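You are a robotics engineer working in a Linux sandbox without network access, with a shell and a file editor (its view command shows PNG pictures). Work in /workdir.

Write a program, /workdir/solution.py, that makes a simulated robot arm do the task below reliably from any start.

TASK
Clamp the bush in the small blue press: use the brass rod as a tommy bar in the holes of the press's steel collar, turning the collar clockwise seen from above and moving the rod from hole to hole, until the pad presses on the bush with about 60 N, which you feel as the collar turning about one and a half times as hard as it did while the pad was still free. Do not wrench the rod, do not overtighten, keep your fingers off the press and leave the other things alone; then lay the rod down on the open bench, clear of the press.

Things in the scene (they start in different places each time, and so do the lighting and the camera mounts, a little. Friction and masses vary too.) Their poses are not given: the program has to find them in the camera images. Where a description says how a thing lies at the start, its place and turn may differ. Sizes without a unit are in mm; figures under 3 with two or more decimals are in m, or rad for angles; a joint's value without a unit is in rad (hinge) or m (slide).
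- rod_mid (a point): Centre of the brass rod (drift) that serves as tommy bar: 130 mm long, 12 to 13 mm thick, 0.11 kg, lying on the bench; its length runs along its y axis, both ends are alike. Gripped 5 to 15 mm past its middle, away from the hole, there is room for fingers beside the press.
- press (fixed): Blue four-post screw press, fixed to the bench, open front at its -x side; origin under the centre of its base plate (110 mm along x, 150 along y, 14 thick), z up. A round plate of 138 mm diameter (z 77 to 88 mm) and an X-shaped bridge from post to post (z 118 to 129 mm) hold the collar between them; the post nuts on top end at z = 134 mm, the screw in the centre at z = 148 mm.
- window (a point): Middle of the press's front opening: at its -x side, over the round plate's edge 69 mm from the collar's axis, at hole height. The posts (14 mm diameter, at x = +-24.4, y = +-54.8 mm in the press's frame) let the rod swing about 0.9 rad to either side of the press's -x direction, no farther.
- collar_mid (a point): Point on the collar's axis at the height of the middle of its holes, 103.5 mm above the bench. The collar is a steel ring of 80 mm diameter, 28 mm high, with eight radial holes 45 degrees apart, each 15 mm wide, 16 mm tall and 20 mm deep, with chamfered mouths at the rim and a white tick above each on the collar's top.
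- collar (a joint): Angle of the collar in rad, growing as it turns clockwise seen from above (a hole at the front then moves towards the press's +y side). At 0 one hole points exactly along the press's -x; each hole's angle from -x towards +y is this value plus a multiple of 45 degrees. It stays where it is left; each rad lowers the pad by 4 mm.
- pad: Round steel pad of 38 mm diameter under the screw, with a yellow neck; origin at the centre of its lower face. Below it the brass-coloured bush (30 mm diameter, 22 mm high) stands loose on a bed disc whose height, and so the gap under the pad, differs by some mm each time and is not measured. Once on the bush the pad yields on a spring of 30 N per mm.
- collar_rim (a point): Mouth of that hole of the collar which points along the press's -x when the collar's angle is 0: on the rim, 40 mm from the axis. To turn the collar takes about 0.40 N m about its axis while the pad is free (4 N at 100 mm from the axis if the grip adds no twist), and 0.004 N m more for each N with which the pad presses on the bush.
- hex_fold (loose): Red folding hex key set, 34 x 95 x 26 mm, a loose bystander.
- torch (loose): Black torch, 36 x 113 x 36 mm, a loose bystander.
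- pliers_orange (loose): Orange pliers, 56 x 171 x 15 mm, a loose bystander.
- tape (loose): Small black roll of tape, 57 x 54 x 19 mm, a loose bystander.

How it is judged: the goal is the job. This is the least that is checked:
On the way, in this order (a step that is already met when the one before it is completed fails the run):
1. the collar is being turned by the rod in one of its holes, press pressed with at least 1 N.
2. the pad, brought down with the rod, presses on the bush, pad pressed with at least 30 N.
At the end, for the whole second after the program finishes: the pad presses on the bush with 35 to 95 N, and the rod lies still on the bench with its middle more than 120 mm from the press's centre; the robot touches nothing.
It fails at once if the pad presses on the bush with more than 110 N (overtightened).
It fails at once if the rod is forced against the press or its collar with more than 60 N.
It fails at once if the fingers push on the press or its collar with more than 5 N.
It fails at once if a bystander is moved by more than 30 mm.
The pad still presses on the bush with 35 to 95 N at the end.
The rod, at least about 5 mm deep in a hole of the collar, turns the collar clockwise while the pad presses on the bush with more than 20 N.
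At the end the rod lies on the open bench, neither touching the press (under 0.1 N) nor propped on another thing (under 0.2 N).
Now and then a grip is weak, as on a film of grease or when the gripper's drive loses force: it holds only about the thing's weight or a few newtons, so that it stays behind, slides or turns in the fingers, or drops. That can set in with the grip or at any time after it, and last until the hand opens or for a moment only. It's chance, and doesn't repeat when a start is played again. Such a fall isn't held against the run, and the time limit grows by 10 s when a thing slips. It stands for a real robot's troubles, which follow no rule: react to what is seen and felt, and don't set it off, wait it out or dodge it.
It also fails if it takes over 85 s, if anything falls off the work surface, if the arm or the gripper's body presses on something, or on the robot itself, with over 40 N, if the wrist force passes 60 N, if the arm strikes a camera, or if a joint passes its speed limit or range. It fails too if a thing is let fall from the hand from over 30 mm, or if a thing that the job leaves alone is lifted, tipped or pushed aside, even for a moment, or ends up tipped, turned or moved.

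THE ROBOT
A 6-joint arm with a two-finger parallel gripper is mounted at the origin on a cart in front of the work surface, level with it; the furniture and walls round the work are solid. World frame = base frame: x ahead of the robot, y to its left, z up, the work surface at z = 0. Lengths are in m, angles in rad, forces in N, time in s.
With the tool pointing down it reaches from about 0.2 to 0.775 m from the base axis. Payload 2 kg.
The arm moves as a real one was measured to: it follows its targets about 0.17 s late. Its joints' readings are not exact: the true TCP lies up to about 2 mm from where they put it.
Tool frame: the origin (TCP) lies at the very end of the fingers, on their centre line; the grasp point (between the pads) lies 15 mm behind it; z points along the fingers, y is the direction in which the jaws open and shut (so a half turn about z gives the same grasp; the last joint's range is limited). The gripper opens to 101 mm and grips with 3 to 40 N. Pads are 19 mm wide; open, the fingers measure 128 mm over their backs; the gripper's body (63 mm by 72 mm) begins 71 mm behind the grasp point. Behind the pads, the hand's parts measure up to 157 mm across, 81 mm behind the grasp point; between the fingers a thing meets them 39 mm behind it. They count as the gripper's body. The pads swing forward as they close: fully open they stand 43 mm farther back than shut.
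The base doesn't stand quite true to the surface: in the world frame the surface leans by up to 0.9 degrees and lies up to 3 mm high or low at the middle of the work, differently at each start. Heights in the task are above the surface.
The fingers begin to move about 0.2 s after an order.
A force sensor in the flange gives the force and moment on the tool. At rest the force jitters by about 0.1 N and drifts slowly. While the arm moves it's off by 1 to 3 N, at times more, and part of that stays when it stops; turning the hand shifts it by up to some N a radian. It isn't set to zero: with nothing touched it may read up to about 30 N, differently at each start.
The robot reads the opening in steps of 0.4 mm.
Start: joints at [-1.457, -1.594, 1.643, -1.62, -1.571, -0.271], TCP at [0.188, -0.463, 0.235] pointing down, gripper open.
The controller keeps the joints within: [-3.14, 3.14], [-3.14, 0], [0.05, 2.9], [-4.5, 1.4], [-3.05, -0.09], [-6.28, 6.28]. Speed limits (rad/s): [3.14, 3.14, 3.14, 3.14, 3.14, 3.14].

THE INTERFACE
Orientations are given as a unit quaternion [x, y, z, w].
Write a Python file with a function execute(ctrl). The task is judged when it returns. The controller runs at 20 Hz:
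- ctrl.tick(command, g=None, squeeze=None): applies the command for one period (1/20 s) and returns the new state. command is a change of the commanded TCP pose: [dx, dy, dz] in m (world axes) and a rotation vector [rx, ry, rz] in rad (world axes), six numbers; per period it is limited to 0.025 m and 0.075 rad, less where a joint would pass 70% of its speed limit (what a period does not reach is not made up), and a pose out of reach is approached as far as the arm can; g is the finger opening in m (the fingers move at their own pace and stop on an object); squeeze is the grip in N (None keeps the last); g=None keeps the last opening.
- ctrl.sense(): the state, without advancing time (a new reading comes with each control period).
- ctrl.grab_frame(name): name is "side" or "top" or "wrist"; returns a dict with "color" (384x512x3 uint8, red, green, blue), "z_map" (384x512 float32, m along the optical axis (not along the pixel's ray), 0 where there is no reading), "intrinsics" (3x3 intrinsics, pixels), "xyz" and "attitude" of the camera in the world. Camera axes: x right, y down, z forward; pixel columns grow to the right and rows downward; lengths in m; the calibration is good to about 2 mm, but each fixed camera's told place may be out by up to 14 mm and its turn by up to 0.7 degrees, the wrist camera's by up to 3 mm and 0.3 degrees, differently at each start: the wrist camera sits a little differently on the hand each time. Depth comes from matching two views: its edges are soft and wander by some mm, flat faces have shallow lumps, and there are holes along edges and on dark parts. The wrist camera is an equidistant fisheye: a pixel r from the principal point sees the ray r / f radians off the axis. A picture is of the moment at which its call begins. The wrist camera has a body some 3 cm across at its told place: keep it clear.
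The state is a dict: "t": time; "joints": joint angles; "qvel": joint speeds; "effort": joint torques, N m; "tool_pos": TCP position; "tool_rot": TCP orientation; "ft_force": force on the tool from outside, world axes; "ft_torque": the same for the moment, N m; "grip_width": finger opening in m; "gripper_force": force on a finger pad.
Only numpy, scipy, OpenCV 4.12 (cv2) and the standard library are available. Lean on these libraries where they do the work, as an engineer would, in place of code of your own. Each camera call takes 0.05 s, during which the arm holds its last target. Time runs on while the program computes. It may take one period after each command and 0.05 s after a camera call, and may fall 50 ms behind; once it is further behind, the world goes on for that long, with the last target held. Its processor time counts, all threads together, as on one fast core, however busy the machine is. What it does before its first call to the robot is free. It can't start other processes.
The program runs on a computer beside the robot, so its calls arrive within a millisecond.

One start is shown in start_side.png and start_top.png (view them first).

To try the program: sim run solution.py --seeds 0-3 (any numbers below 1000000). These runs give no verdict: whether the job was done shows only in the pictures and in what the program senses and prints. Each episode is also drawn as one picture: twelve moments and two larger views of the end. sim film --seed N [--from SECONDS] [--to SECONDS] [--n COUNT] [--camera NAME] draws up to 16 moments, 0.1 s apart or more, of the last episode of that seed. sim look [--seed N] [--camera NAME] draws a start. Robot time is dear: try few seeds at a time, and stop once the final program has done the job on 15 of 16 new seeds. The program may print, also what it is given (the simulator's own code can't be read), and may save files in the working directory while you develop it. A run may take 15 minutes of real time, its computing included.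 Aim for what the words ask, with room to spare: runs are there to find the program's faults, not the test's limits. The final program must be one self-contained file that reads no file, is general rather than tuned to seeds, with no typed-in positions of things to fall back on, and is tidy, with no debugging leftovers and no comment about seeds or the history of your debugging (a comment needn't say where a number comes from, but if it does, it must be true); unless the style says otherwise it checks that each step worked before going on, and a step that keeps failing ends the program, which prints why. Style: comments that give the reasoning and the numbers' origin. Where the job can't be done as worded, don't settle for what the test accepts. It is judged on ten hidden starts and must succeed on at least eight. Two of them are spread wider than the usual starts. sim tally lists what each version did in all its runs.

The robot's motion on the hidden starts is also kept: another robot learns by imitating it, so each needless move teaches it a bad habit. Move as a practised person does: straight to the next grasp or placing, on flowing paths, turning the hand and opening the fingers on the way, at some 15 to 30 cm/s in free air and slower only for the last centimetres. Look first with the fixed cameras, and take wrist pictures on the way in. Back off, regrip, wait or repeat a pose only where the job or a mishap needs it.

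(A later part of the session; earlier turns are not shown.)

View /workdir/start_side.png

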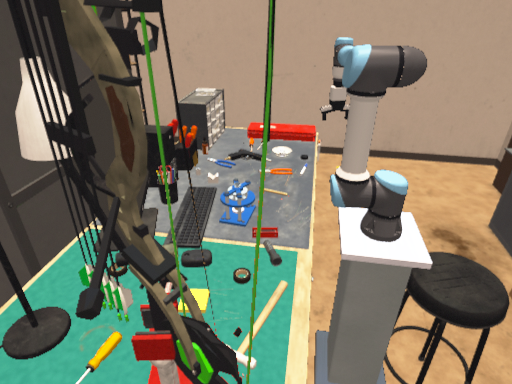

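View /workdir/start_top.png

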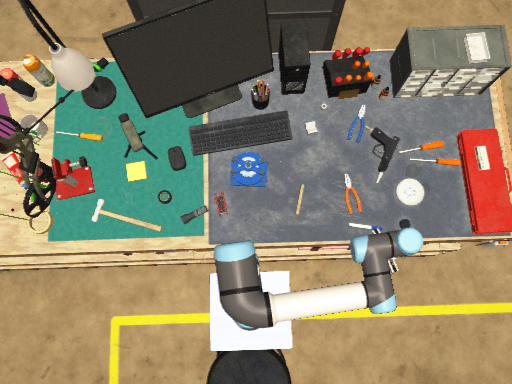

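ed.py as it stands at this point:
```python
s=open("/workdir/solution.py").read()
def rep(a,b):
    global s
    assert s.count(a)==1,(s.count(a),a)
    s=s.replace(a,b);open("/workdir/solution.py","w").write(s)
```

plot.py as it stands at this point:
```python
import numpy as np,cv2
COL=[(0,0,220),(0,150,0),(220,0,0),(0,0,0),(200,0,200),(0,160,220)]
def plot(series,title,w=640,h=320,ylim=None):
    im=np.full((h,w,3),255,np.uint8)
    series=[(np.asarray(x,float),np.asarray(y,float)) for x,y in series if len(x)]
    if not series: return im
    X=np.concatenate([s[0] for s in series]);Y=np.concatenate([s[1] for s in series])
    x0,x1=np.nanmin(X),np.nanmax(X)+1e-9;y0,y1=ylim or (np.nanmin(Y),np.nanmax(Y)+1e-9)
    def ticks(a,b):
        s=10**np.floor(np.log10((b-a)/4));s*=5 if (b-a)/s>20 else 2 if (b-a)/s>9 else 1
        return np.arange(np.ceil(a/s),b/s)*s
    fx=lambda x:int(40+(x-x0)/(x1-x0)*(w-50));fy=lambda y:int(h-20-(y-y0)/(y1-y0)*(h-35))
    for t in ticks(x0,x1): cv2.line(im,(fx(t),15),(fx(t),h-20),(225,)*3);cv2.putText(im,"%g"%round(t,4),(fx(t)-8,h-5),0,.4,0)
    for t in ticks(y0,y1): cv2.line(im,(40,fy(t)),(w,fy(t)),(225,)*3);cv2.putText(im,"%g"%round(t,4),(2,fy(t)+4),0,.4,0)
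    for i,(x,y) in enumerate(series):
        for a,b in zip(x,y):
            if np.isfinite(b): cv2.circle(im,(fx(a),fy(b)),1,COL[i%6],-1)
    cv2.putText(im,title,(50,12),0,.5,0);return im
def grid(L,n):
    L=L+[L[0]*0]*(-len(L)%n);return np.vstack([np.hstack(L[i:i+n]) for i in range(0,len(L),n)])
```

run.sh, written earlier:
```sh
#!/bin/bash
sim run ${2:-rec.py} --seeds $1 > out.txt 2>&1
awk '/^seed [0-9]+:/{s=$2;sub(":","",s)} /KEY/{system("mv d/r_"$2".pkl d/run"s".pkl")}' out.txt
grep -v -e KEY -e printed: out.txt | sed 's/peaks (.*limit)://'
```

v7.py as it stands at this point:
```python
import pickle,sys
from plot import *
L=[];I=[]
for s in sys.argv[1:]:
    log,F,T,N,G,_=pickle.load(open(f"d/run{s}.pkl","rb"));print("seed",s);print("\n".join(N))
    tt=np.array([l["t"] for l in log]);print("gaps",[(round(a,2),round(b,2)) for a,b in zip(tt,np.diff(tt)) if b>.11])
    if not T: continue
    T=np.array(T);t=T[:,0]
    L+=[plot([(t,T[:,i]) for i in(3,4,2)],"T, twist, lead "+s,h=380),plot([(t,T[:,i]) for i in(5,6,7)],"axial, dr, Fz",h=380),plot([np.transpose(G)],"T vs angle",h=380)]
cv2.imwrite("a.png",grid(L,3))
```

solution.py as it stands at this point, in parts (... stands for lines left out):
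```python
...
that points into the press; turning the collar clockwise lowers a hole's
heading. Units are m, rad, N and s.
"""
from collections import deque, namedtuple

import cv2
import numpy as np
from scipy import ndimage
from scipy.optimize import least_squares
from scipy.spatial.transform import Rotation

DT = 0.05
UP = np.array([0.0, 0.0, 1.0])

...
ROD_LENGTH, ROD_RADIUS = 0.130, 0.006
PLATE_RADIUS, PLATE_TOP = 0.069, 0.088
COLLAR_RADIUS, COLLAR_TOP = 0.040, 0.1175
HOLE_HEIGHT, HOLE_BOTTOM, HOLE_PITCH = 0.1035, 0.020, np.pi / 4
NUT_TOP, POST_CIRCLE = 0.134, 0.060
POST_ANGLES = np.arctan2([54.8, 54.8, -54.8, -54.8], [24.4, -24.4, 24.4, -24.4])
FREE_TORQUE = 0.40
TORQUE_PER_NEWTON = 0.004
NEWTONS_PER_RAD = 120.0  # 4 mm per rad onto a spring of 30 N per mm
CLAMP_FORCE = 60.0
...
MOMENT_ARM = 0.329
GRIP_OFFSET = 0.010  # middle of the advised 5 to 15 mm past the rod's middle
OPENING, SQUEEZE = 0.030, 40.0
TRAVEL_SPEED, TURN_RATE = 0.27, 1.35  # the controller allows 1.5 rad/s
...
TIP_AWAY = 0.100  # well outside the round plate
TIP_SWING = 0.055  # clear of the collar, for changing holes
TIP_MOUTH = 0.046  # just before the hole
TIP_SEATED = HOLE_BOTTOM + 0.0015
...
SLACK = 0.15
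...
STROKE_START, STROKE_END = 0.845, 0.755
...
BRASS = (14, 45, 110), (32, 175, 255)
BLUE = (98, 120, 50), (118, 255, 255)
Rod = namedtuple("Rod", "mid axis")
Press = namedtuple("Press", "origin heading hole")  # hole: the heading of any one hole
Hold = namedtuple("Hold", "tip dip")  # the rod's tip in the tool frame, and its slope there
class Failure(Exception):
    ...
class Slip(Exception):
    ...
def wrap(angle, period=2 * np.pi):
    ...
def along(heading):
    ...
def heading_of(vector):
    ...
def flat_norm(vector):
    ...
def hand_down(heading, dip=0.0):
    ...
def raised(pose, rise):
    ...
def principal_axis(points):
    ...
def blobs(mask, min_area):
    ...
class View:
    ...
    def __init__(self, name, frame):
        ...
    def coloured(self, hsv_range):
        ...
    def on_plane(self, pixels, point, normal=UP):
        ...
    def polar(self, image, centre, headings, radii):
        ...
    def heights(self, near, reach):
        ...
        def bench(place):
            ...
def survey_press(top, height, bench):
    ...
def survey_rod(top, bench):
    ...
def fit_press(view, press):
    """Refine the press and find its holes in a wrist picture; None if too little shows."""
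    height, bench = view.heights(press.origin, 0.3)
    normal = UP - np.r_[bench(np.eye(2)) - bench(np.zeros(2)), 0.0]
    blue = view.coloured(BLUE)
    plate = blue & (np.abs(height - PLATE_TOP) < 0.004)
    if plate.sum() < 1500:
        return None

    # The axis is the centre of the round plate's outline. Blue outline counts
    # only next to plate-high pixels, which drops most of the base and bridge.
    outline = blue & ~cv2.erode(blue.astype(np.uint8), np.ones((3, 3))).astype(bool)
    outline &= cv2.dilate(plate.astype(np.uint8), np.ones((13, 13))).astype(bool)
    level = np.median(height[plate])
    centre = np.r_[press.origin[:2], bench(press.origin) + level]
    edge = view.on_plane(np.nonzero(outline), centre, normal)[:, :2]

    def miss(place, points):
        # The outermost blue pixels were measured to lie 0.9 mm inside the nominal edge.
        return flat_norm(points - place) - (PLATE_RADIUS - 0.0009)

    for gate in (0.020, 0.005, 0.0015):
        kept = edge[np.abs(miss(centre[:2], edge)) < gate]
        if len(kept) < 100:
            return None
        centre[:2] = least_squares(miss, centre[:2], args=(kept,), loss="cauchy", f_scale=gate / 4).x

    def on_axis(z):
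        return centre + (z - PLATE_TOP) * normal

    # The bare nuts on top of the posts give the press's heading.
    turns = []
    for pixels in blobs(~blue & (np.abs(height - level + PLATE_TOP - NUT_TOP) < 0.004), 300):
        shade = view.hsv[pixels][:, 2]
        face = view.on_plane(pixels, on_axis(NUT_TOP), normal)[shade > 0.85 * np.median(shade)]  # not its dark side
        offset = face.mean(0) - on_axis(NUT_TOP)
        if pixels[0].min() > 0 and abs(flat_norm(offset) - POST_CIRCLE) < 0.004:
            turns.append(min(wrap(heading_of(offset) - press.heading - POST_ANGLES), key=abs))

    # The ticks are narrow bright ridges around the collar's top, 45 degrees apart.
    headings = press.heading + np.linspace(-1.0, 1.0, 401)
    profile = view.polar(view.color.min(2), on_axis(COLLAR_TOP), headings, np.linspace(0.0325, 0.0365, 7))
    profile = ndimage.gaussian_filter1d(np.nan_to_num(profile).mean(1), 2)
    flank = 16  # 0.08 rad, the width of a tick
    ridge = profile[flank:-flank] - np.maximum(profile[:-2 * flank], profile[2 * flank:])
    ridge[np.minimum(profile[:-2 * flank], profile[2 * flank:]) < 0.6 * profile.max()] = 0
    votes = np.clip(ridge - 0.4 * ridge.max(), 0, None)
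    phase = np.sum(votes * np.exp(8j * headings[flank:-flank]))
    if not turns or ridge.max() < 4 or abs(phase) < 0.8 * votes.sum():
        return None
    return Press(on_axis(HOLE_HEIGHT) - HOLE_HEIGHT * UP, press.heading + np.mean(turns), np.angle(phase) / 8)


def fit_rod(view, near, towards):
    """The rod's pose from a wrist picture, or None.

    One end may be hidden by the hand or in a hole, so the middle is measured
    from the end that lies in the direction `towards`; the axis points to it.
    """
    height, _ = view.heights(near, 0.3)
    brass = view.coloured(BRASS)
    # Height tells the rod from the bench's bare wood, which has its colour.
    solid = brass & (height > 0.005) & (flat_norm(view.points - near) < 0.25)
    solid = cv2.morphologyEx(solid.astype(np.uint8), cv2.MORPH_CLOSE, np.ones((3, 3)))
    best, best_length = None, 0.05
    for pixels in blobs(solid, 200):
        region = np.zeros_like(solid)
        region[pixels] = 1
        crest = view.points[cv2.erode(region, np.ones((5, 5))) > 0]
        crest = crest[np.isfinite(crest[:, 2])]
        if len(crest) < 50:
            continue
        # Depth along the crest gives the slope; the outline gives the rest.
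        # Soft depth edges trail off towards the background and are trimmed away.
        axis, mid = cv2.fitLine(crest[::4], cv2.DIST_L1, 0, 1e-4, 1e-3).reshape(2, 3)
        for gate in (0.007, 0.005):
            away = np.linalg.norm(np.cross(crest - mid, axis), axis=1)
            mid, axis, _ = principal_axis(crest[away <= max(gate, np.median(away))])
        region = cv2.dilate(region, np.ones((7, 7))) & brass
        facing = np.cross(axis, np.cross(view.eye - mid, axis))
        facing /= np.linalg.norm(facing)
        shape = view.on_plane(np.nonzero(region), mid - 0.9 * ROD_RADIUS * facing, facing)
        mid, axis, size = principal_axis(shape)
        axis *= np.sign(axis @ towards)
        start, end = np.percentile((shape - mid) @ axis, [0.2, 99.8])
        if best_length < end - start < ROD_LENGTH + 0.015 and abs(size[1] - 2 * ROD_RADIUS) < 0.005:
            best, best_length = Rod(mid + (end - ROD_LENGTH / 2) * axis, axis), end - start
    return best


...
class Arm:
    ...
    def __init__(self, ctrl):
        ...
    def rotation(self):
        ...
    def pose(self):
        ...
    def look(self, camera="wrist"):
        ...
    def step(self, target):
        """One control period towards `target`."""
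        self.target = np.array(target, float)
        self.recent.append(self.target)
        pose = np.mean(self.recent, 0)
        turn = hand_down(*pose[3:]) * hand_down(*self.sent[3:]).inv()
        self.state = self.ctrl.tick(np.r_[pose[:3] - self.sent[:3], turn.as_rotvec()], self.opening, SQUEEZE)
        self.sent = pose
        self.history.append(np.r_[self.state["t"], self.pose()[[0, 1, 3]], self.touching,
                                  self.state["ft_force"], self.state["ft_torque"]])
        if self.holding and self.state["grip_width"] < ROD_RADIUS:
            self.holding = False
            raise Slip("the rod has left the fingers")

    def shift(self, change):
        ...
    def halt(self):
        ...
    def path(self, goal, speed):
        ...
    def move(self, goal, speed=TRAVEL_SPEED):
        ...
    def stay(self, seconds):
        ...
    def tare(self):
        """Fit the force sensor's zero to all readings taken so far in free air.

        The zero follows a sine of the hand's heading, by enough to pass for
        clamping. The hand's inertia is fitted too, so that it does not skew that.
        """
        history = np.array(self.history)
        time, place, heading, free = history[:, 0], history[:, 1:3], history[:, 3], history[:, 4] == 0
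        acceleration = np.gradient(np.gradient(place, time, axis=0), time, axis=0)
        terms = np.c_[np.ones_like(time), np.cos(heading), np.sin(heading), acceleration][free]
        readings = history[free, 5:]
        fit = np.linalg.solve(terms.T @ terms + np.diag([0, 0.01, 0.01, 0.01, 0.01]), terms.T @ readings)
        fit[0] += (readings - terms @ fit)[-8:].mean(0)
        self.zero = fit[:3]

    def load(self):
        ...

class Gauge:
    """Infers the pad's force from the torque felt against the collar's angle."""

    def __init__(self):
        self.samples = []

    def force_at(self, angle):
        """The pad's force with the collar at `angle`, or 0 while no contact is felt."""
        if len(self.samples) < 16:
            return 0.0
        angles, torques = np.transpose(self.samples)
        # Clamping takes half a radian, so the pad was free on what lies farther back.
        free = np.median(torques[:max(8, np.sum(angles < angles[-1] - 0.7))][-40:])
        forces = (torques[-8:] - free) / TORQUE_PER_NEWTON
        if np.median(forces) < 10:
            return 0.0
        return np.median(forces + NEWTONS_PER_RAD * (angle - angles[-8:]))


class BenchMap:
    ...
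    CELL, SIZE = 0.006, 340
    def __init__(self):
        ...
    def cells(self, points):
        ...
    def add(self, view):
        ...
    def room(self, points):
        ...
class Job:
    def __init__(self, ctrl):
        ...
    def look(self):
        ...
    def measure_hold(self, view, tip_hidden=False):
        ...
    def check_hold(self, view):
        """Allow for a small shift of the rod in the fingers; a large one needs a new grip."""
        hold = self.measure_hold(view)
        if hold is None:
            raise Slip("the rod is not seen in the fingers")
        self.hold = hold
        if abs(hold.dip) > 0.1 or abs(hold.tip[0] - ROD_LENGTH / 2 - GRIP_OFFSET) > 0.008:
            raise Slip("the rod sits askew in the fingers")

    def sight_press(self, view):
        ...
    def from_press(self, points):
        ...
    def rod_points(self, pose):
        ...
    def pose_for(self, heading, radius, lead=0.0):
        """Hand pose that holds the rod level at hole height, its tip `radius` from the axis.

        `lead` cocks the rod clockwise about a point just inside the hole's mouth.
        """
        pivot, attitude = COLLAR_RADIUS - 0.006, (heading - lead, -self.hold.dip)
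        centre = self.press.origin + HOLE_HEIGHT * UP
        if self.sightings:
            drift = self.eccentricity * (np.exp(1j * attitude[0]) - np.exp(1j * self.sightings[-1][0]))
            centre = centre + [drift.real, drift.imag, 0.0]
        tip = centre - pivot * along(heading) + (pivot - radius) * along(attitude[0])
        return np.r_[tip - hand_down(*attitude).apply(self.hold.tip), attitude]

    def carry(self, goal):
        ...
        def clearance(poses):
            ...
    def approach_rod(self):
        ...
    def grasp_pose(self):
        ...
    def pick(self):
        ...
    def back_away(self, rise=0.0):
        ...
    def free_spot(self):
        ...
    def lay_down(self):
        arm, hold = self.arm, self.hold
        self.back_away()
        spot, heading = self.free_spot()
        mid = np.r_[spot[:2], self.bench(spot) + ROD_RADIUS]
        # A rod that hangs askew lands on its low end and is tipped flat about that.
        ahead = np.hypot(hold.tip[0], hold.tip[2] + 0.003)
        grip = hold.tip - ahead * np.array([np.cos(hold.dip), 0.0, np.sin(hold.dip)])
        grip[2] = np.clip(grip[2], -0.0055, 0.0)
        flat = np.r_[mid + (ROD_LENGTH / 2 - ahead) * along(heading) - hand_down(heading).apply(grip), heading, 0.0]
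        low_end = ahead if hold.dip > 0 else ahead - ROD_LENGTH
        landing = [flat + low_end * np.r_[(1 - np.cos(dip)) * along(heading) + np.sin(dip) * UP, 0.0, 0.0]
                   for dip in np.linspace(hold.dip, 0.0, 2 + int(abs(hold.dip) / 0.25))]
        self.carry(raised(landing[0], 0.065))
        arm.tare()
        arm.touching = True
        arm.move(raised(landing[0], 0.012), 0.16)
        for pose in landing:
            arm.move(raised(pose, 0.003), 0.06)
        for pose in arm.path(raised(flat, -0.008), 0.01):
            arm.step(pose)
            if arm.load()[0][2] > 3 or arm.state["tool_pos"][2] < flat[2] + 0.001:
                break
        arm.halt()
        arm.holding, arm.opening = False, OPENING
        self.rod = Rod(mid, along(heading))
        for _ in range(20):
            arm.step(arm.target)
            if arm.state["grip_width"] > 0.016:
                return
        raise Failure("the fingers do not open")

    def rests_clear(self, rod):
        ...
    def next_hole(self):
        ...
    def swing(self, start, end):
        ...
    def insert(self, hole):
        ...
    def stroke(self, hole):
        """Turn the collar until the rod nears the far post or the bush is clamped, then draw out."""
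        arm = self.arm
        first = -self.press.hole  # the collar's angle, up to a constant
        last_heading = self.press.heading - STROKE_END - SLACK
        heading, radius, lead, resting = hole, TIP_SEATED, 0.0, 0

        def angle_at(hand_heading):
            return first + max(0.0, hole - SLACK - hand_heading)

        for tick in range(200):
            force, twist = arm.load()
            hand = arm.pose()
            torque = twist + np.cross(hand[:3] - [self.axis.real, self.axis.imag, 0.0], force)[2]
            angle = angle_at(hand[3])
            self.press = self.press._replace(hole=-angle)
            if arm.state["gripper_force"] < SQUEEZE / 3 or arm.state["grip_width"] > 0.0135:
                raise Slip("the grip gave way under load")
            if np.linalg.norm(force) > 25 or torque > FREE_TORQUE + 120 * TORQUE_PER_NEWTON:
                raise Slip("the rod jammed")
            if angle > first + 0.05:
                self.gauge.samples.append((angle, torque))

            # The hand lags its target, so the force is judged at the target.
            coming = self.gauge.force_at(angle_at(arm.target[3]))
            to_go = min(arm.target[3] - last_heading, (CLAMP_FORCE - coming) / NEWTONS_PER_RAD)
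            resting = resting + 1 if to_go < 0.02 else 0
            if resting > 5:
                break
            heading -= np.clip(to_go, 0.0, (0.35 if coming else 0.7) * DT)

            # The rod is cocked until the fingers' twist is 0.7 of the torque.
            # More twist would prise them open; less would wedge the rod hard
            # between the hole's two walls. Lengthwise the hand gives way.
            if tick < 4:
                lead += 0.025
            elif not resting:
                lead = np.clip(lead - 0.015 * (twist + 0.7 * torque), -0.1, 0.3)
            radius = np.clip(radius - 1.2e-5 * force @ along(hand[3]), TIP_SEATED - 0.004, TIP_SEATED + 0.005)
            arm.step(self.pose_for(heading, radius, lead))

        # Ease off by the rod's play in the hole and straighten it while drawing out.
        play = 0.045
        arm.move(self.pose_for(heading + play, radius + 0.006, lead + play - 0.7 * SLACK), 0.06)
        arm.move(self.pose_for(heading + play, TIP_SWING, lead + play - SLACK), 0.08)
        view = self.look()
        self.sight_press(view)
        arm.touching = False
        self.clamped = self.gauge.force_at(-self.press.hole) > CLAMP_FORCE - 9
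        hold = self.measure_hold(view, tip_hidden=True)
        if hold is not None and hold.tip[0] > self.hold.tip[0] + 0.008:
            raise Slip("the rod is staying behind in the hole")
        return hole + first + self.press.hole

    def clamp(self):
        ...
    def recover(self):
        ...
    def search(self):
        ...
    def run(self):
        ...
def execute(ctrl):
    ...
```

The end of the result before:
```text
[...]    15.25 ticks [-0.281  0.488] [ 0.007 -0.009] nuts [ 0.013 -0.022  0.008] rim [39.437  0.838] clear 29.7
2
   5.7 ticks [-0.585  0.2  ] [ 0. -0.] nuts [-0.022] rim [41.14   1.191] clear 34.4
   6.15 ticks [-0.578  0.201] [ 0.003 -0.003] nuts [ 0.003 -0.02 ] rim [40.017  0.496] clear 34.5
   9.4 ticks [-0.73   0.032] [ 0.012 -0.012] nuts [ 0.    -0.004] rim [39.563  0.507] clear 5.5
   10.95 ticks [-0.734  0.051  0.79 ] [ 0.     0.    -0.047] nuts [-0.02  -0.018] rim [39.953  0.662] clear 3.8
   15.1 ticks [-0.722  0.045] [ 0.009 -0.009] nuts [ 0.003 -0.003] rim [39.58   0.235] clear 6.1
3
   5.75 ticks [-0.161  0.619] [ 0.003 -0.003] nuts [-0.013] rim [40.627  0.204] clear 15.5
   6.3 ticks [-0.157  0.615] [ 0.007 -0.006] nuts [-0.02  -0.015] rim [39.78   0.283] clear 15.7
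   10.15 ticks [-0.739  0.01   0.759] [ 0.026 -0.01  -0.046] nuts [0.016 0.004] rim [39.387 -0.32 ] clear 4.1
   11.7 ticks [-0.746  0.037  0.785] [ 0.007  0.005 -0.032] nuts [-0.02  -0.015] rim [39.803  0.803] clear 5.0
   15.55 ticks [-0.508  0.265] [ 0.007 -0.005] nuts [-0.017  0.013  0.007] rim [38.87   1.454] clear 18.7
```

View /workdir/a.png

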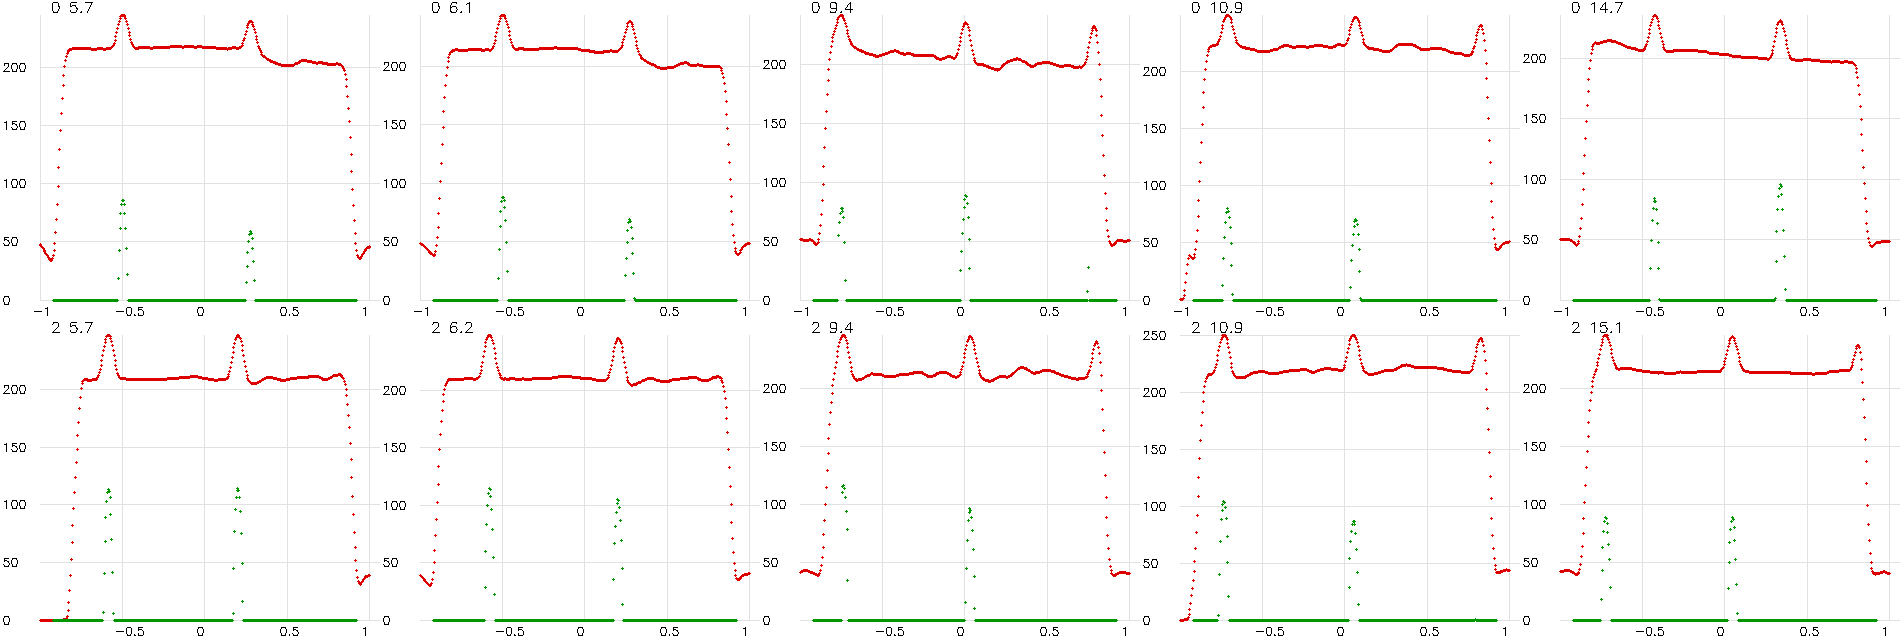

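```bash
cd /workdir; python3 - <<'E'
from ed import rep,s
a=s.index("    flank = 16");b=s.index("def fit_rod")
rep(s[a:b],'''    _, peaks = signal.find_peaks(profile, height=0.7 * profile.max(), prominence=4, width=(5, 25), wlen=41)
    ticks = np.interp((peaks["left_ips"] + peaks["right_ips"]) / 2, np.arange(len(headings)), headings)
    # Farther than 0.7 rad from the front, the bridge may hide part of a tick.
    votes = peaks["prominences"] ** 3 * (np.abs(ticks - press.heading) < 0.7)
    phase = np.sum(votes * np.exp(8j * ticks))
    if not turns or abs(phase) <= 0.9 * votes.sum():
        return None
    return Press(on_axis(HOLE_HEIGHT) - HOLE_HEIGHT * UP, press.heading + np.mean(turns), np.angle(phase) / 8)


''')
rep("from scipy import ndimage","from scipy import ndimage, signal")
rep('''        pivot, attitude = COLLAR_RADIUS - 0.006, (heading - lead, -self.hold.dip)
''','''        pivot, cocked = COLLAR_RADIUS - 0.006, heading - lead
''')
rep("np.exp(1j * attitude[0])","np.exp(1j * cocked)")
rep("along(attitude[0])\n        return np.r_[tip - hand_down(*attitude).apply(self.hold.tip), attitude]","along(cocked)\n        return np.r_[tip - hand_down(cocked).apply(self.hold.tip), cocked, 0.0]")
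rep("Hand pose that holds the rod level at hole height, its tip `radius` from the axis.","Upright hand pose that puts the rod's tip at hole height, `radius` from the axis.")
rep("abs(hold.dip) > 0.1 or","abs(hold.dip) > 0.06 or")
rep('''        self.history.append(np.r_[self.state["t"], self.pose()[[0, 1, 3]], self.touching,
''','''        hand = self.pose()
        unloaded = not self.touching and abs(hand[4]) < 0.01  # a tilted hand's weight loads the sensor
        self.history.append(np.r_[self.state["t"], hand[[0, 1, 3]], unloaded,
''')
rep("history[:, 4] == 0","history[:, 4] > 0")
rep("lead += 0.025","lead += 0.018");rep("lead - 0.015 * (","lead - 0.02 * (")
rep("self.hold.tip[0] + 0.008:","self.hold.tip[0] + 0.005:")
rep("flat[2] + 0.001:","flat[2] + 0.0018:")
rep("                self.gauge.samples.append((angle, torque))","                self.gauge.add(angle, torque)")
rep('''    def force_at(self''','''    def add(self, angle, torque):
        """Keep a reading if the collar is moving: at rest the torque says nothing."""
        if not self.samples or abs(angle - self.samples[-1][0]) > 0.012:
            self.samples.append((angle, torque))

    def force_at(self''')
E
cat > v14.py <<'E'
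import pickle,sys
import numpy as np
np.set_printoptions(precision=3,suppress=True,linewidth=170,legacy="1.25")
for ins in("0.0009","0.0013","0.0016","0.0019"):
    S={};exec(open("solution.py").read().replace("PLATE_RADIUS - 0.0009","PLATE_RADIUS - "+ins),S);LOC={}
    def tr(fr,ev,arg):
        if ev=="return" and fr.f_code.co_name=="fit_press": LOC.clear();LOC.update(fr.f_locals)
    sp=[];nu=[];dd=[]
    for s in range(4):
        log,F,T,N,G,P=pickle.load(open(f"d/run{s}.pkl","rb"));P=S["Press"](*P);Q=[]
        for f in F[4:-1]:
            v=S["View"]("wrist",f);sys.setprofile(tr);q=S["fit_press"](v,P);sys.setprofile(None);Q.append(q)
            sp+=list(np.diff(LOC["ticks"][LOC["votes"]>1000]));nu.append(np.ptp(LOC["turns"]))
        dd.append([Q[3].hole-Q[2].hole,Q[3].heading-Q[2].heading])
    print(ins,np.array(sp),np.mean(nu),np.array(dd).T.ravel())
E
python3 v14.py
```

```text
0.0009 [0.774 0.769 0.76  0.783 0.77  0.786 0.78  0.779 0.772 0.772] 0.014055157494518378 [ 0.06   0.026  0.019  0.027 -0.038 -0.026 -0.017 -0.028]
0.0013 [0.783 0.778 0.769 0.78  0.794 0.789 0.79  0.783 0.783] 0.008088108723446119 [ 0.04   0.007  0.     0.011 -0.028 -0.014 -0.005 -0.014]
0.0016 [0.79  0.785 0.776 0.786 0.801 0.795 0.798 0.791 0.79 ] 0.004982469282556789 [ 0.024 -0.008 -0.016 -0.003 -0.02  -0.005  0.002 -0.006]
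0.0019 [0.797 0.793 0.783 0.793 0.808 0.803 0.806 0.8   0.796] 0.005276265908497302 [ 0.008 -0.021 -0.032 -0.018 -0.011  0.003  0.01   0.002]
```

```bash
cd /workdir; python3 - <<'E'
from ed import rep,s
rep('''        # The outermost blue pixels were measured to lie 0.9 mm inside the nominal edge.
        return flat_norm(points - place) - (PLATE_RADIUS - 0.0009)''','''        # The outermost blue pixels lie inside the true edge; with 1.5 mm for
        # that, the ticks and nuts come out at their stated angles.
        return flat_norm(points - place) - (PLATE_RADIUS - 0.0015)''')
E
./run.sh 10-21 | grep -v drawn
cat > v15.py <<'E'
import pickle,sys
from plot import *
L=[];I=[]
for s in sys.argv[1:]:
    log,F,T,N,G,_=pickle.load(open(f"d/run{s}.pkl","rb"))
    tt=np.array([l["t"] for l in log]);T=np.array(T)
    gf=[l["gripper_force"] for l in log if "clamp" in l["st"]] or [0]
    print(s,"strokes",len(T) and 1+(np.diff(T[:,0])>.5).sum(),"min grip %.1f"%min(gf),"gaps",[(round(a,2),round(b,2)) for a,b in zip(tt.tolist(),np.diff(tt).tolist()) if b>.11],[n.split("hole=")[2][:5] for n in N if "press" in n])
    L.append(plot([np.transpose(G)] if G else [],"T vs angle "+s,w=250,h=240,ylim=(.3,.7)));L.append(cv2.resize(F[-1]["color"][:,90:450,::-1],(250,240)))
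cv2.imwrite("a.png",grid(L,8))
E
python3 v15.py $(seq 10 21)
```

View /workdir/a.png

```text
seed 10: ran (19.05 s)
   {'wrist_N': 10.96, 'joint_speed': 0.54}
    done: the bush is clamped with about 57 N
seed 11: ran (19.1 s)
   {'wrist_N': 10.53, 'joint_speed': 0.56}
    done: the bush is clamped with about 57 N
seed 12: ran (20.05 s)
   {'wrist_N': 11.44, 'joint_speed': 0.56}
    done: the bush is clamped with about 59 N
seed 13: ran (19.75 s)
   {'wrist_N': 10.96, 'joint_speed': 0.55}
    done: the bush is clamped with about 59 N
seed 14: ran (19.85 s)
   {'wrist_N': 11.11, 'joint_speed': 0.55}
    done: the bush is clamped with about 59 N
seed 15: ran (22.4 s)
   {'wrist_N': 10.22, 'joint_speed': 0.51}
    done: the bush is clamped with about 57 N
seed 16: ran (20.2 s)
   {'wrist_N': 10.37, 'joint_speed': 0.54}
    done: the bush is clamped with about 58 N
seed 17: ran (22.55 s)
   {'wrist_N': 11.47, 'joint_speed': 0.55}
    done: the bush is clamped with about 57 N
seed 18: ran (33.4 s)
   {'wrist_N': 31.12, 'joint_speed': 0.54}
    7.1 s: the rod is not seen in the fingers
    13.6 s: the rod sits askew in the fingers
    done: the bush is clamped with about 59 N
seed 19: ran (19.25 s)
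   {'wrist_N': 10.89, 'joint_speed': 0.55}
    done: the bush is clamped with about 58 N
seed 20: ran (19.65 s)
   {'wrist_N': 10.83, 'joint_speed': 0.56}
    done: the bush is clamped with about 56 N
seed 21: ran (22.5 s)
   {'wrist_N': 11.06, 'joint_speed': 0.54}
    done: the bush is clamped with about 56 N
12 run
10 strokes 2 min grip 34.8 gaps [] ['0.694', '0.697', '0.838', '0.838', '0.430']
11 strokes 2 min grip 34.8 gaps [] ['0.392', '0.395', '0.834', '0.833', '0.074']
12 strokes 2 min grip 34.9 gaps [] ['0.518', '0.517', '0.828', '0.842', '0.406']
13 strokes 2 min grip 34.8 gaps [] ['0.481', '0.479', '0.820', '0.841', '0.385']
14 strokes 2 min grip 34.9 gaps [] ['0.662', '0.665', '0.792', '0.833', '0.484']
15 strokes 3 min grip 34.9 gaps [] ['0.563', '0.559', '0.063', '0.839', '0.069', '0.844', '0.441']
16 strokes 3 min grip 34.9 gaps [] ['0.384', '0.386', '0.070', '0.067', '0.062', '0.843', '0.581']
17 strokes 3 min grip 34.8 gaps [] ['0.444', '0.447', '0.063', '0.068', '0.830', '0.831', '0.269']
18 strokes 2 min grip 12.7 gaps [] ['0.360', '0.364', '0.365', '0.807', '0.061', '0.458']
19 strokes 2 min grip 34.9 gaps [] ['0.528', '0.532', '0.837', '0.832', '0.495']
20 strokes 2 min grip 34.8 gaps [] ['0.303', '0.306', '0.831', '0.832', '0.074']
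21 strokes 3 min grip 35.0 gaps [] ['0.650', '0.646', '0.089', '0.075', '0.063', '0.838', '0.275']
```

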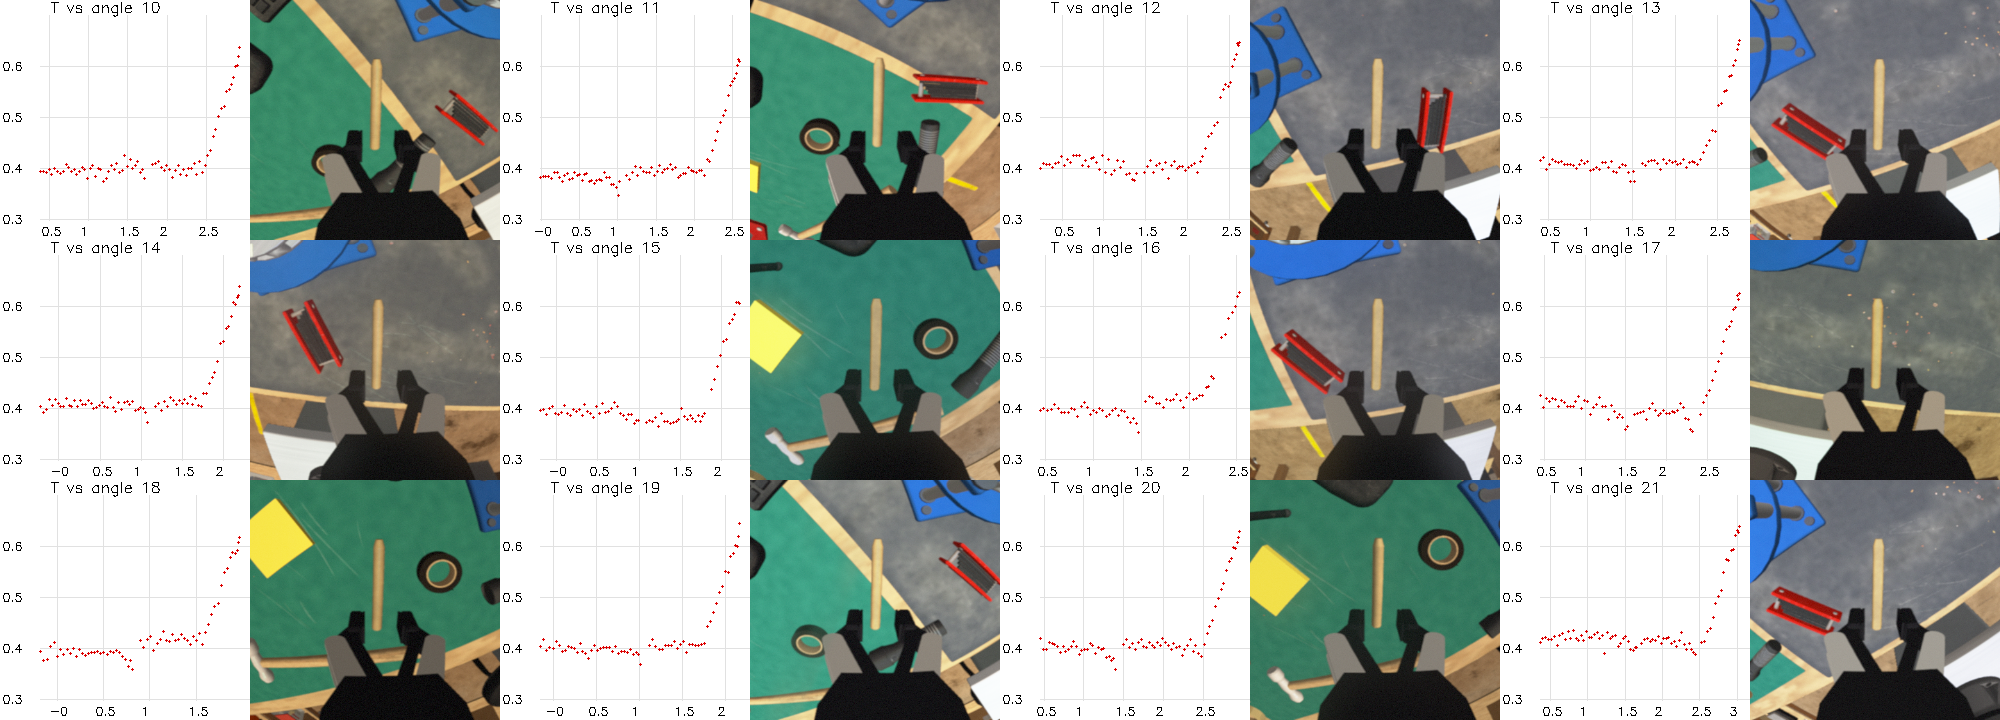

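```bash
cd /workdir; cp d/run18.pkl d/slip18.pkl; cat > v16.py <<'E'
import pickle,sys
from plot import *
np.set_printoptions(precision=3,suppress=True,linewidth=170,legacy="1.25")
s,a,b=sys.argv[1],float(sys.argv[2]),float(sys.argv[3]);k=int(sys.argv[4]) if len(sys.argv)>4 else 3
log,F,T,N,G,_=pickle.load(open(f"d/run{s}.pkl","rb"));print(_[0]);print("\n".join(n for n in N if a<float(n.split()[0])<b))
for l in [l for l in log if a<l["t"]<b][::k]: print("%.2f"%l["t"],l["tool_pos"],(l["ft_force"]-log[0]["ft_force"]).round(1),"%.1f %.1f"%(l["grip_width"]*1e3,l["gripper_force"]),"<".join(l["st"]))
I=[]
for f in F:
    if a<f["s"]["t"]<b: im=f["color"][...,::-1].copy();cv2.putText(im,"%.2f"%f["s"]["t"],(5,20),0,.7,(0,255,255),2);I.append(im)
cv2.imwrite("a.png",grid(I,4))
E
python3 v16.py 18 4.5 19; sim film --seed 18 --from 6 --to 15 --n 16 --camera wrist
```

View /workdir/a.png

```text
[0.525 0.148 0.005]
5.95 hold (array([74.3,  0. , -2.9]), 0.019) 
6.65 hold (array([77.2, -0.6, -2.8]), 0.02) 
6.65   press d=[ 5.4  2.8 -1.4] dhead=-0.009 dhole=0.000 hole=0.360 ecc=(-0+0.6j)
7.10 hold None 
7.75 hold (array([77.1,  0.5,  2.5]), 0.074) 
12.40 hold (array([73.9, -0.1, -4.5]), -0.004) 
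12.85 hold (array([73.9, -0.3, -4.4]), -0.002) 
13.55 hold (array([74.4,  0.1,  8.2]), 0.126) 
14.10 hold (array([75.5, -0.2,  7.9]), 0.12) 
18.75 hold (array([73.9, -0. , -4.4]), -0.003) 
4.55 [ 0.51  -0.151  0.075] [ 1.4  1.  -0.6] 10.5 34.9 move<carry<clamp
4.70 [ 0.498 -0.135  0.082] [ 1.7  0.7 -0.7] 10.5 34.9 move<carry<clamp
4.85 [ 0.483 -0.114  0.086] [ 1.   0.5 -0.5] 10.5 34.9 move<carry<clamp
5.00 [ 0.467 -0.092  0.088] [ 0.5  0.3 -1.2] 10.5 34.9 move<carry<clamp
5.15 [ 0.451 -0.071  0.091] [-0.4 -1.  -0.9] 10.5 34.9 move<carry<clamp
5.30 [ 0.436 -0.049  0.093] [-0.1 -0.9 -1.3] 10.5 34.9 move<carry<clamp
5.45 [ 0.42  -0.028  0.095] [-1.1 -1.7 -1.8] 10.5 34.9 move<carry<clamp
5.60 [ 0.404 -0.006  0.098] [ 0.2 -2.6 -0.9] 10.5 34.9 move<carry<clamp
5.75 [0.389 0.016 0.1  ] [ 0.3 -3.5 -1.4] 10.5 34.9 move<carry<clamp
5.90 [0.373 0.037 0.102] [ 0.1 -3.1 -1.5] 10.5 34.9 move<carry<clamp
6.10 [0.355 0.063 0.105] [ 0.  -3.8 -1.2] 10.5 34.9 move<clamp
6.25 [0.349 0.077 0.106] [ 0.2 -3.7 -1.7] 10.5 34.9 move<clamp
6.40 [0.358 0.089 0.107] [ 0.5 -4.8 -0.8] 10.5 34.9 move<clamp
6.55 [0.374 0.096 0.107] [ 1.5 -5.  -0.8] 10.5 34.9 move<clamp
6.75 [0.388 0.101 0.107] [ 1.8 -4.6 -0.9] 10.5 34.9 swing<clamp
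6.90 [0.393 0.105 0.107] [ 1.3 -5.  -1.3] 10.5 34.9 move<insert<clamp
7.05 [0.396 0.11  0.106] [ 0.9 -4.7 -1.2] 10.5 34.9 move<insert<clamp
7.25 [0.399 0.114 0.106] [ 1.4 -4.7 -0.7] 10.5 34.8 move<back_away<recover
7.40 [0.394 0.111 0.106] [ 2.  -4.3 -1.5] 10.1 36.6 move<back_away<recover
7.55 [0.383 0.108 0.106] [ 1.7 -5.2 -1.1] 10.1 39.8 stay<recover
7.70 [0.371 0.104 0.106] [ 1.  -4.5 -1. ] 10.1 39.8 stay<recover
7.90 [0.365 0.102 0.106] [ 1.4 -3.9 -0.8] 10.1 39.8 move<carry<lay_down<recover
8.05 [0.366 0.094 0.104] [ 1.5 -3.9 -0.4] 10.1 39.8 move<carry<lay_down<recover
8.20 [0.37  0.072 0.097] [ 1.1 -3.6 -0.4] 10.1 39.8 move<carry<lay_down<recover
8.35 [0.376 0.041 0.086] [ 1.2 -5.2 -0.7] 10.1 39.8 move<lay_down<recover
8.50 [0.381 0.019 0.072] [ 2.  -5.9 -1. ] 10.1 39.8 move<lay_down<recover
8.65 [0.382 0.011 0.052] [ 0.9 -4.6 -0.8] 10.1 39.8 move<lay_down<recover
8.80 [0.382 0.01  0.033] [ 1.8 -4.6 -1.6] 10.1 39.8 move<lay_down<recover
8.95 [0.382 0.01  0.021] [ 1.4 -4.9 -0.9] 10.1 39.8 lay_down<recover
9.10 [0.382 0.01  0.013] [ 1.4 -5.  -1.1] 10.1 39.8 lay_down<recover
9.25 [0.382 0.009 0.01 ] [ 0.5 -4.4  2.9] 10.1 40.2 lay_down<recover
9.40 [0.382 0.009 0.009] [ 0.3 -4.5  3.5] 10.1 40.3 lay_down<recover
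9.55 [0.382 0.009 0.01 ] [ 1.4 -4.7  0.5] 21.4 0.0 lay_down<recover
9.70 [0.382 0.009 0.011] [ 1.6 -4.8 -0.5] 30.0 0.0 move<approach_rod<pick
9.85 [0.38  0.009 0.025] [ 1.3 -4.2 -0.8] 41.2 0.0 move<approach_rod<pick
10.00 [0.378 0.008 0.055] [ 1.8 -4.5  0.2] 60.4 0.0 move<approach_rod<pick
10.15 [0.375 0.007 0.092] [ 1.1 -4.5  1.6] 70.1 0.0 move<approach_rod<pick
10.30 [0.372 0.006 0.118] [ 1.  -4.5  1. ] 70.1 0.0 move<approach_rod<pick
10.50 [0.37  0.006 0.114] [ 1.8 -4.7  0.2] 70.1 0.0 move<pick
10.65 [0.371 0.006 0.1  ] [ 0.7 -4.4  0.5] 70.1 0.0 move<pick
10.80 [0.373 0.006 0.08 ] [ 1.6 -4.5  0. ] 52.1 0.0 move<pick
10.95 [0.377 0.008 0.059] [ 1.7 -4.9 -0.3] 33.4 0.0 move<pick
11.10 [0.381 0.009 0.04 ] [ 2.  -5.  -0.1] 30.0 0.0 move<pick
11.25 [0.382 0.009 0.026] [ 1.3 -4.5  0.6] 30.0 0.0 move<pick
11.40 [0.383 0.009 0.015] [ 0.9 -4.8  0.3] 30.0 0.0 pick
11.55 [0.383 0.01  0.008] [ 1.6 -4.6 -0.1] 30.0 0.0 pick
11.70 [0.383 0.01  0.006] [ 1.2 -4.6  0.7] 20.6 0.0 pick
11.85 [0.383 0.009 0.006] [ 0.1 -4.4  4.6] 12.4 7.4 pick
12.00 [0.383 0.009 0.006] [-1.3 -4.3 11.4] 10.5 34.2 pick
12.15 [0.382 0.01  0.007] [ 1.1 -4.8 -1.6] 10.5 34.9 move<pick
12.30 [0.382 0.01  0.016] [ 1.1 -5.  -2.1] 10.5 34.9 move<pick
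12.50 [0.383 0.009 0.045] [ 1.5 -5.  -0.8] 10.5 34.9 move<carry<clamp
12.65 [0.381 0.013 0.064] [ 1.3 -5.4 -1.1] 10.5 34.9 move<carry<clamp
12.80 [0.374 0.028 0.081] [ 1.9 -5.7 -1.4] 10.5 34.9 move<carry<clamp
13.00 [0.359 0.059 0.094] [ 1.2 -5.5 -0.7] 10.5 34.9 move<clamp
13.15 [0.355 0.079 0.1  ] [ 0.7 -4.6 -1.1] 12.0 12.7 move<clamp
13.30 [0.363 0.092 0.104] [ 1.5 -4.6 -1. ] 9.4 41.8 move<clamp
13.45 [0.379 0.1   0.104] [ 1.5 -4.2 -0.7] 9.4 41.8 move<clamp
13.65 [0.391 0.104 0.103] [-32.8 -16.1   8.9] 9.4 42.9 move<back_away<recover
13.80 [0.388 0.103 0.104] [ 2.2 -4.5 -0.7] 9.4 41.8 move<back_away<recover
13.95 [0.38  0.101 0.104] [ 1.7 -4.6 -1.2] 9.4 41.8 stay<recover
14.10 [0.372 0.098 0.104] [ 1.5 -5.4 -1.1] 9.4 41.8 stay<recover
14.30 [0.369 0.097 0.104] [ 1.8 -4.3 -0.9] 9.4 41.8 move<carry<lay_down<recover
14.45 [0.371 0.089 0.102] [ 0.9 -3.8 -0.8] 9.4 41.8 move<carry<lay_down<recover
14.60 [0.378 0.069 0.097] [ 1.2 -3.2 -0.9] 9.4 41.8 move<carry<lay_down<recover
14.75 [0.388 0.042 0.09 ] [ 1.3 -5.5 -1.9] 9.4 41.8 move<lay_down<recover
14.90 [0.395 0.022 0.077] [ 1.8 -5.8 -1. ] 9.4 41.8 move<lay_down<recover
15.05 [0.397 0.014 0.057] [ 1.9 -5.8 -0.6] 9.4 41.8 move<lay_down<recover
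15.20 [0.397 0.013 0.039] [ 1.8 -5.2 -1.2] 9.4 41.8 move<lay_down<recover
15.35 [0.397 0.013 0.026] [ 1.6 -5.  -1.1] 9.4 41.8 move<lay_down<recover
15.50 [0.397 0.013 0.019] [ 1.1 -4.7 -1. ] 9.4 41.8 lay_down<recover
15.65 [0.397 0.013 0.014] [ 0.6 -4.8  2.7] 9.4 42.3 lay_down<recover
15.80 [0.397 0.013 0.014] [ 1.4 -4.6  2.3] 9.4 42.1 lay_down<recover
15.95 [0.397 0.013 0.015] [ 1.6 -4.6  0.5] 27.4 0.0 move<approach_rod<pick
16.10 [0.396 0.013 0.019] [ 1.7 -4.4 -1.2] 30.0 0.0 move<approach_rod<pick
16.25 [0.395 0.012 0.038] [ 1.5 -4.4 -0.8] 47.6 0.0 move<approach_rod<pick
16.40 [0.392 0.011 0.071] [ 1.1 -4.8  0.4] 66.8 0.0 move<approach_rod<pick
16.55 [0.388 0.01  0.105] [ 2.2 -5.2  0.8] 70.1 0.0 move<approach_rod<pick
16.70 [0.385 0.009 0.122] [ 1.8 -4.6  1.2] 70.1 0.0 move<approach_rod<pick
16.90 [0.384 0.009 0.111] [ 1.1 -4.9  0.5] 70.1 0.0 move<pick
17.05 [0.385 0.009 0.094] [ 1.4 -4.8  0.3] 64.9 0.0 move<pick
17.20 [0.388 0.01  0.074] [ 1.1 -4.4  0.2] 45.8 0.0 move<pick
17.35 [0.392 0.011 0.053] [ 2.  -5.1 -0.2] 30.0 0.0 move<pick
17.50 [0.395 0.012 0.035] [ 1.7 -4.5 -0.2] 30.0 0.0 move<pick
17.65 [0.396 0.012 0.022] [ 1.8 -4.7  0.2] 30.0 0.0 stay<pick
17.80 [0.396 0.012 0.013] [ 1.4 -4.5  0.2] 30.0 0.0 pick
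17.95 [0.396 0.012 0.007] [ 1.7 -4.7  0.1] 26.2 0.0 pick
18.10 [0.396 0.012 0.006] [ 1.6 -4.7  0.3] 17.6 0.0 pick
18.25 [0.397 0.012 0.006] [-1.  -4.5 10.6] 10.5 34.2 pick
18.40 [0.397 0.012 0.006] [-0.8 -4.7 10.5] 10.5 34.2 move<pick
18.55 [0.396 0.013 0.009] [ 1.3 -4.9 -1.8] 10.5 34.9 move<pick
18.70 [0.396 0.012 0.022] [ 2.  -5.  -2.2] 10.5 34.9 move<pick
18.90 [0.397 0.013 0.051] [ 2.1 -5.1 -1.9] 10.5 34.9 move<carry<clamp
picture: /workdir/pics/part_0_18.png
```

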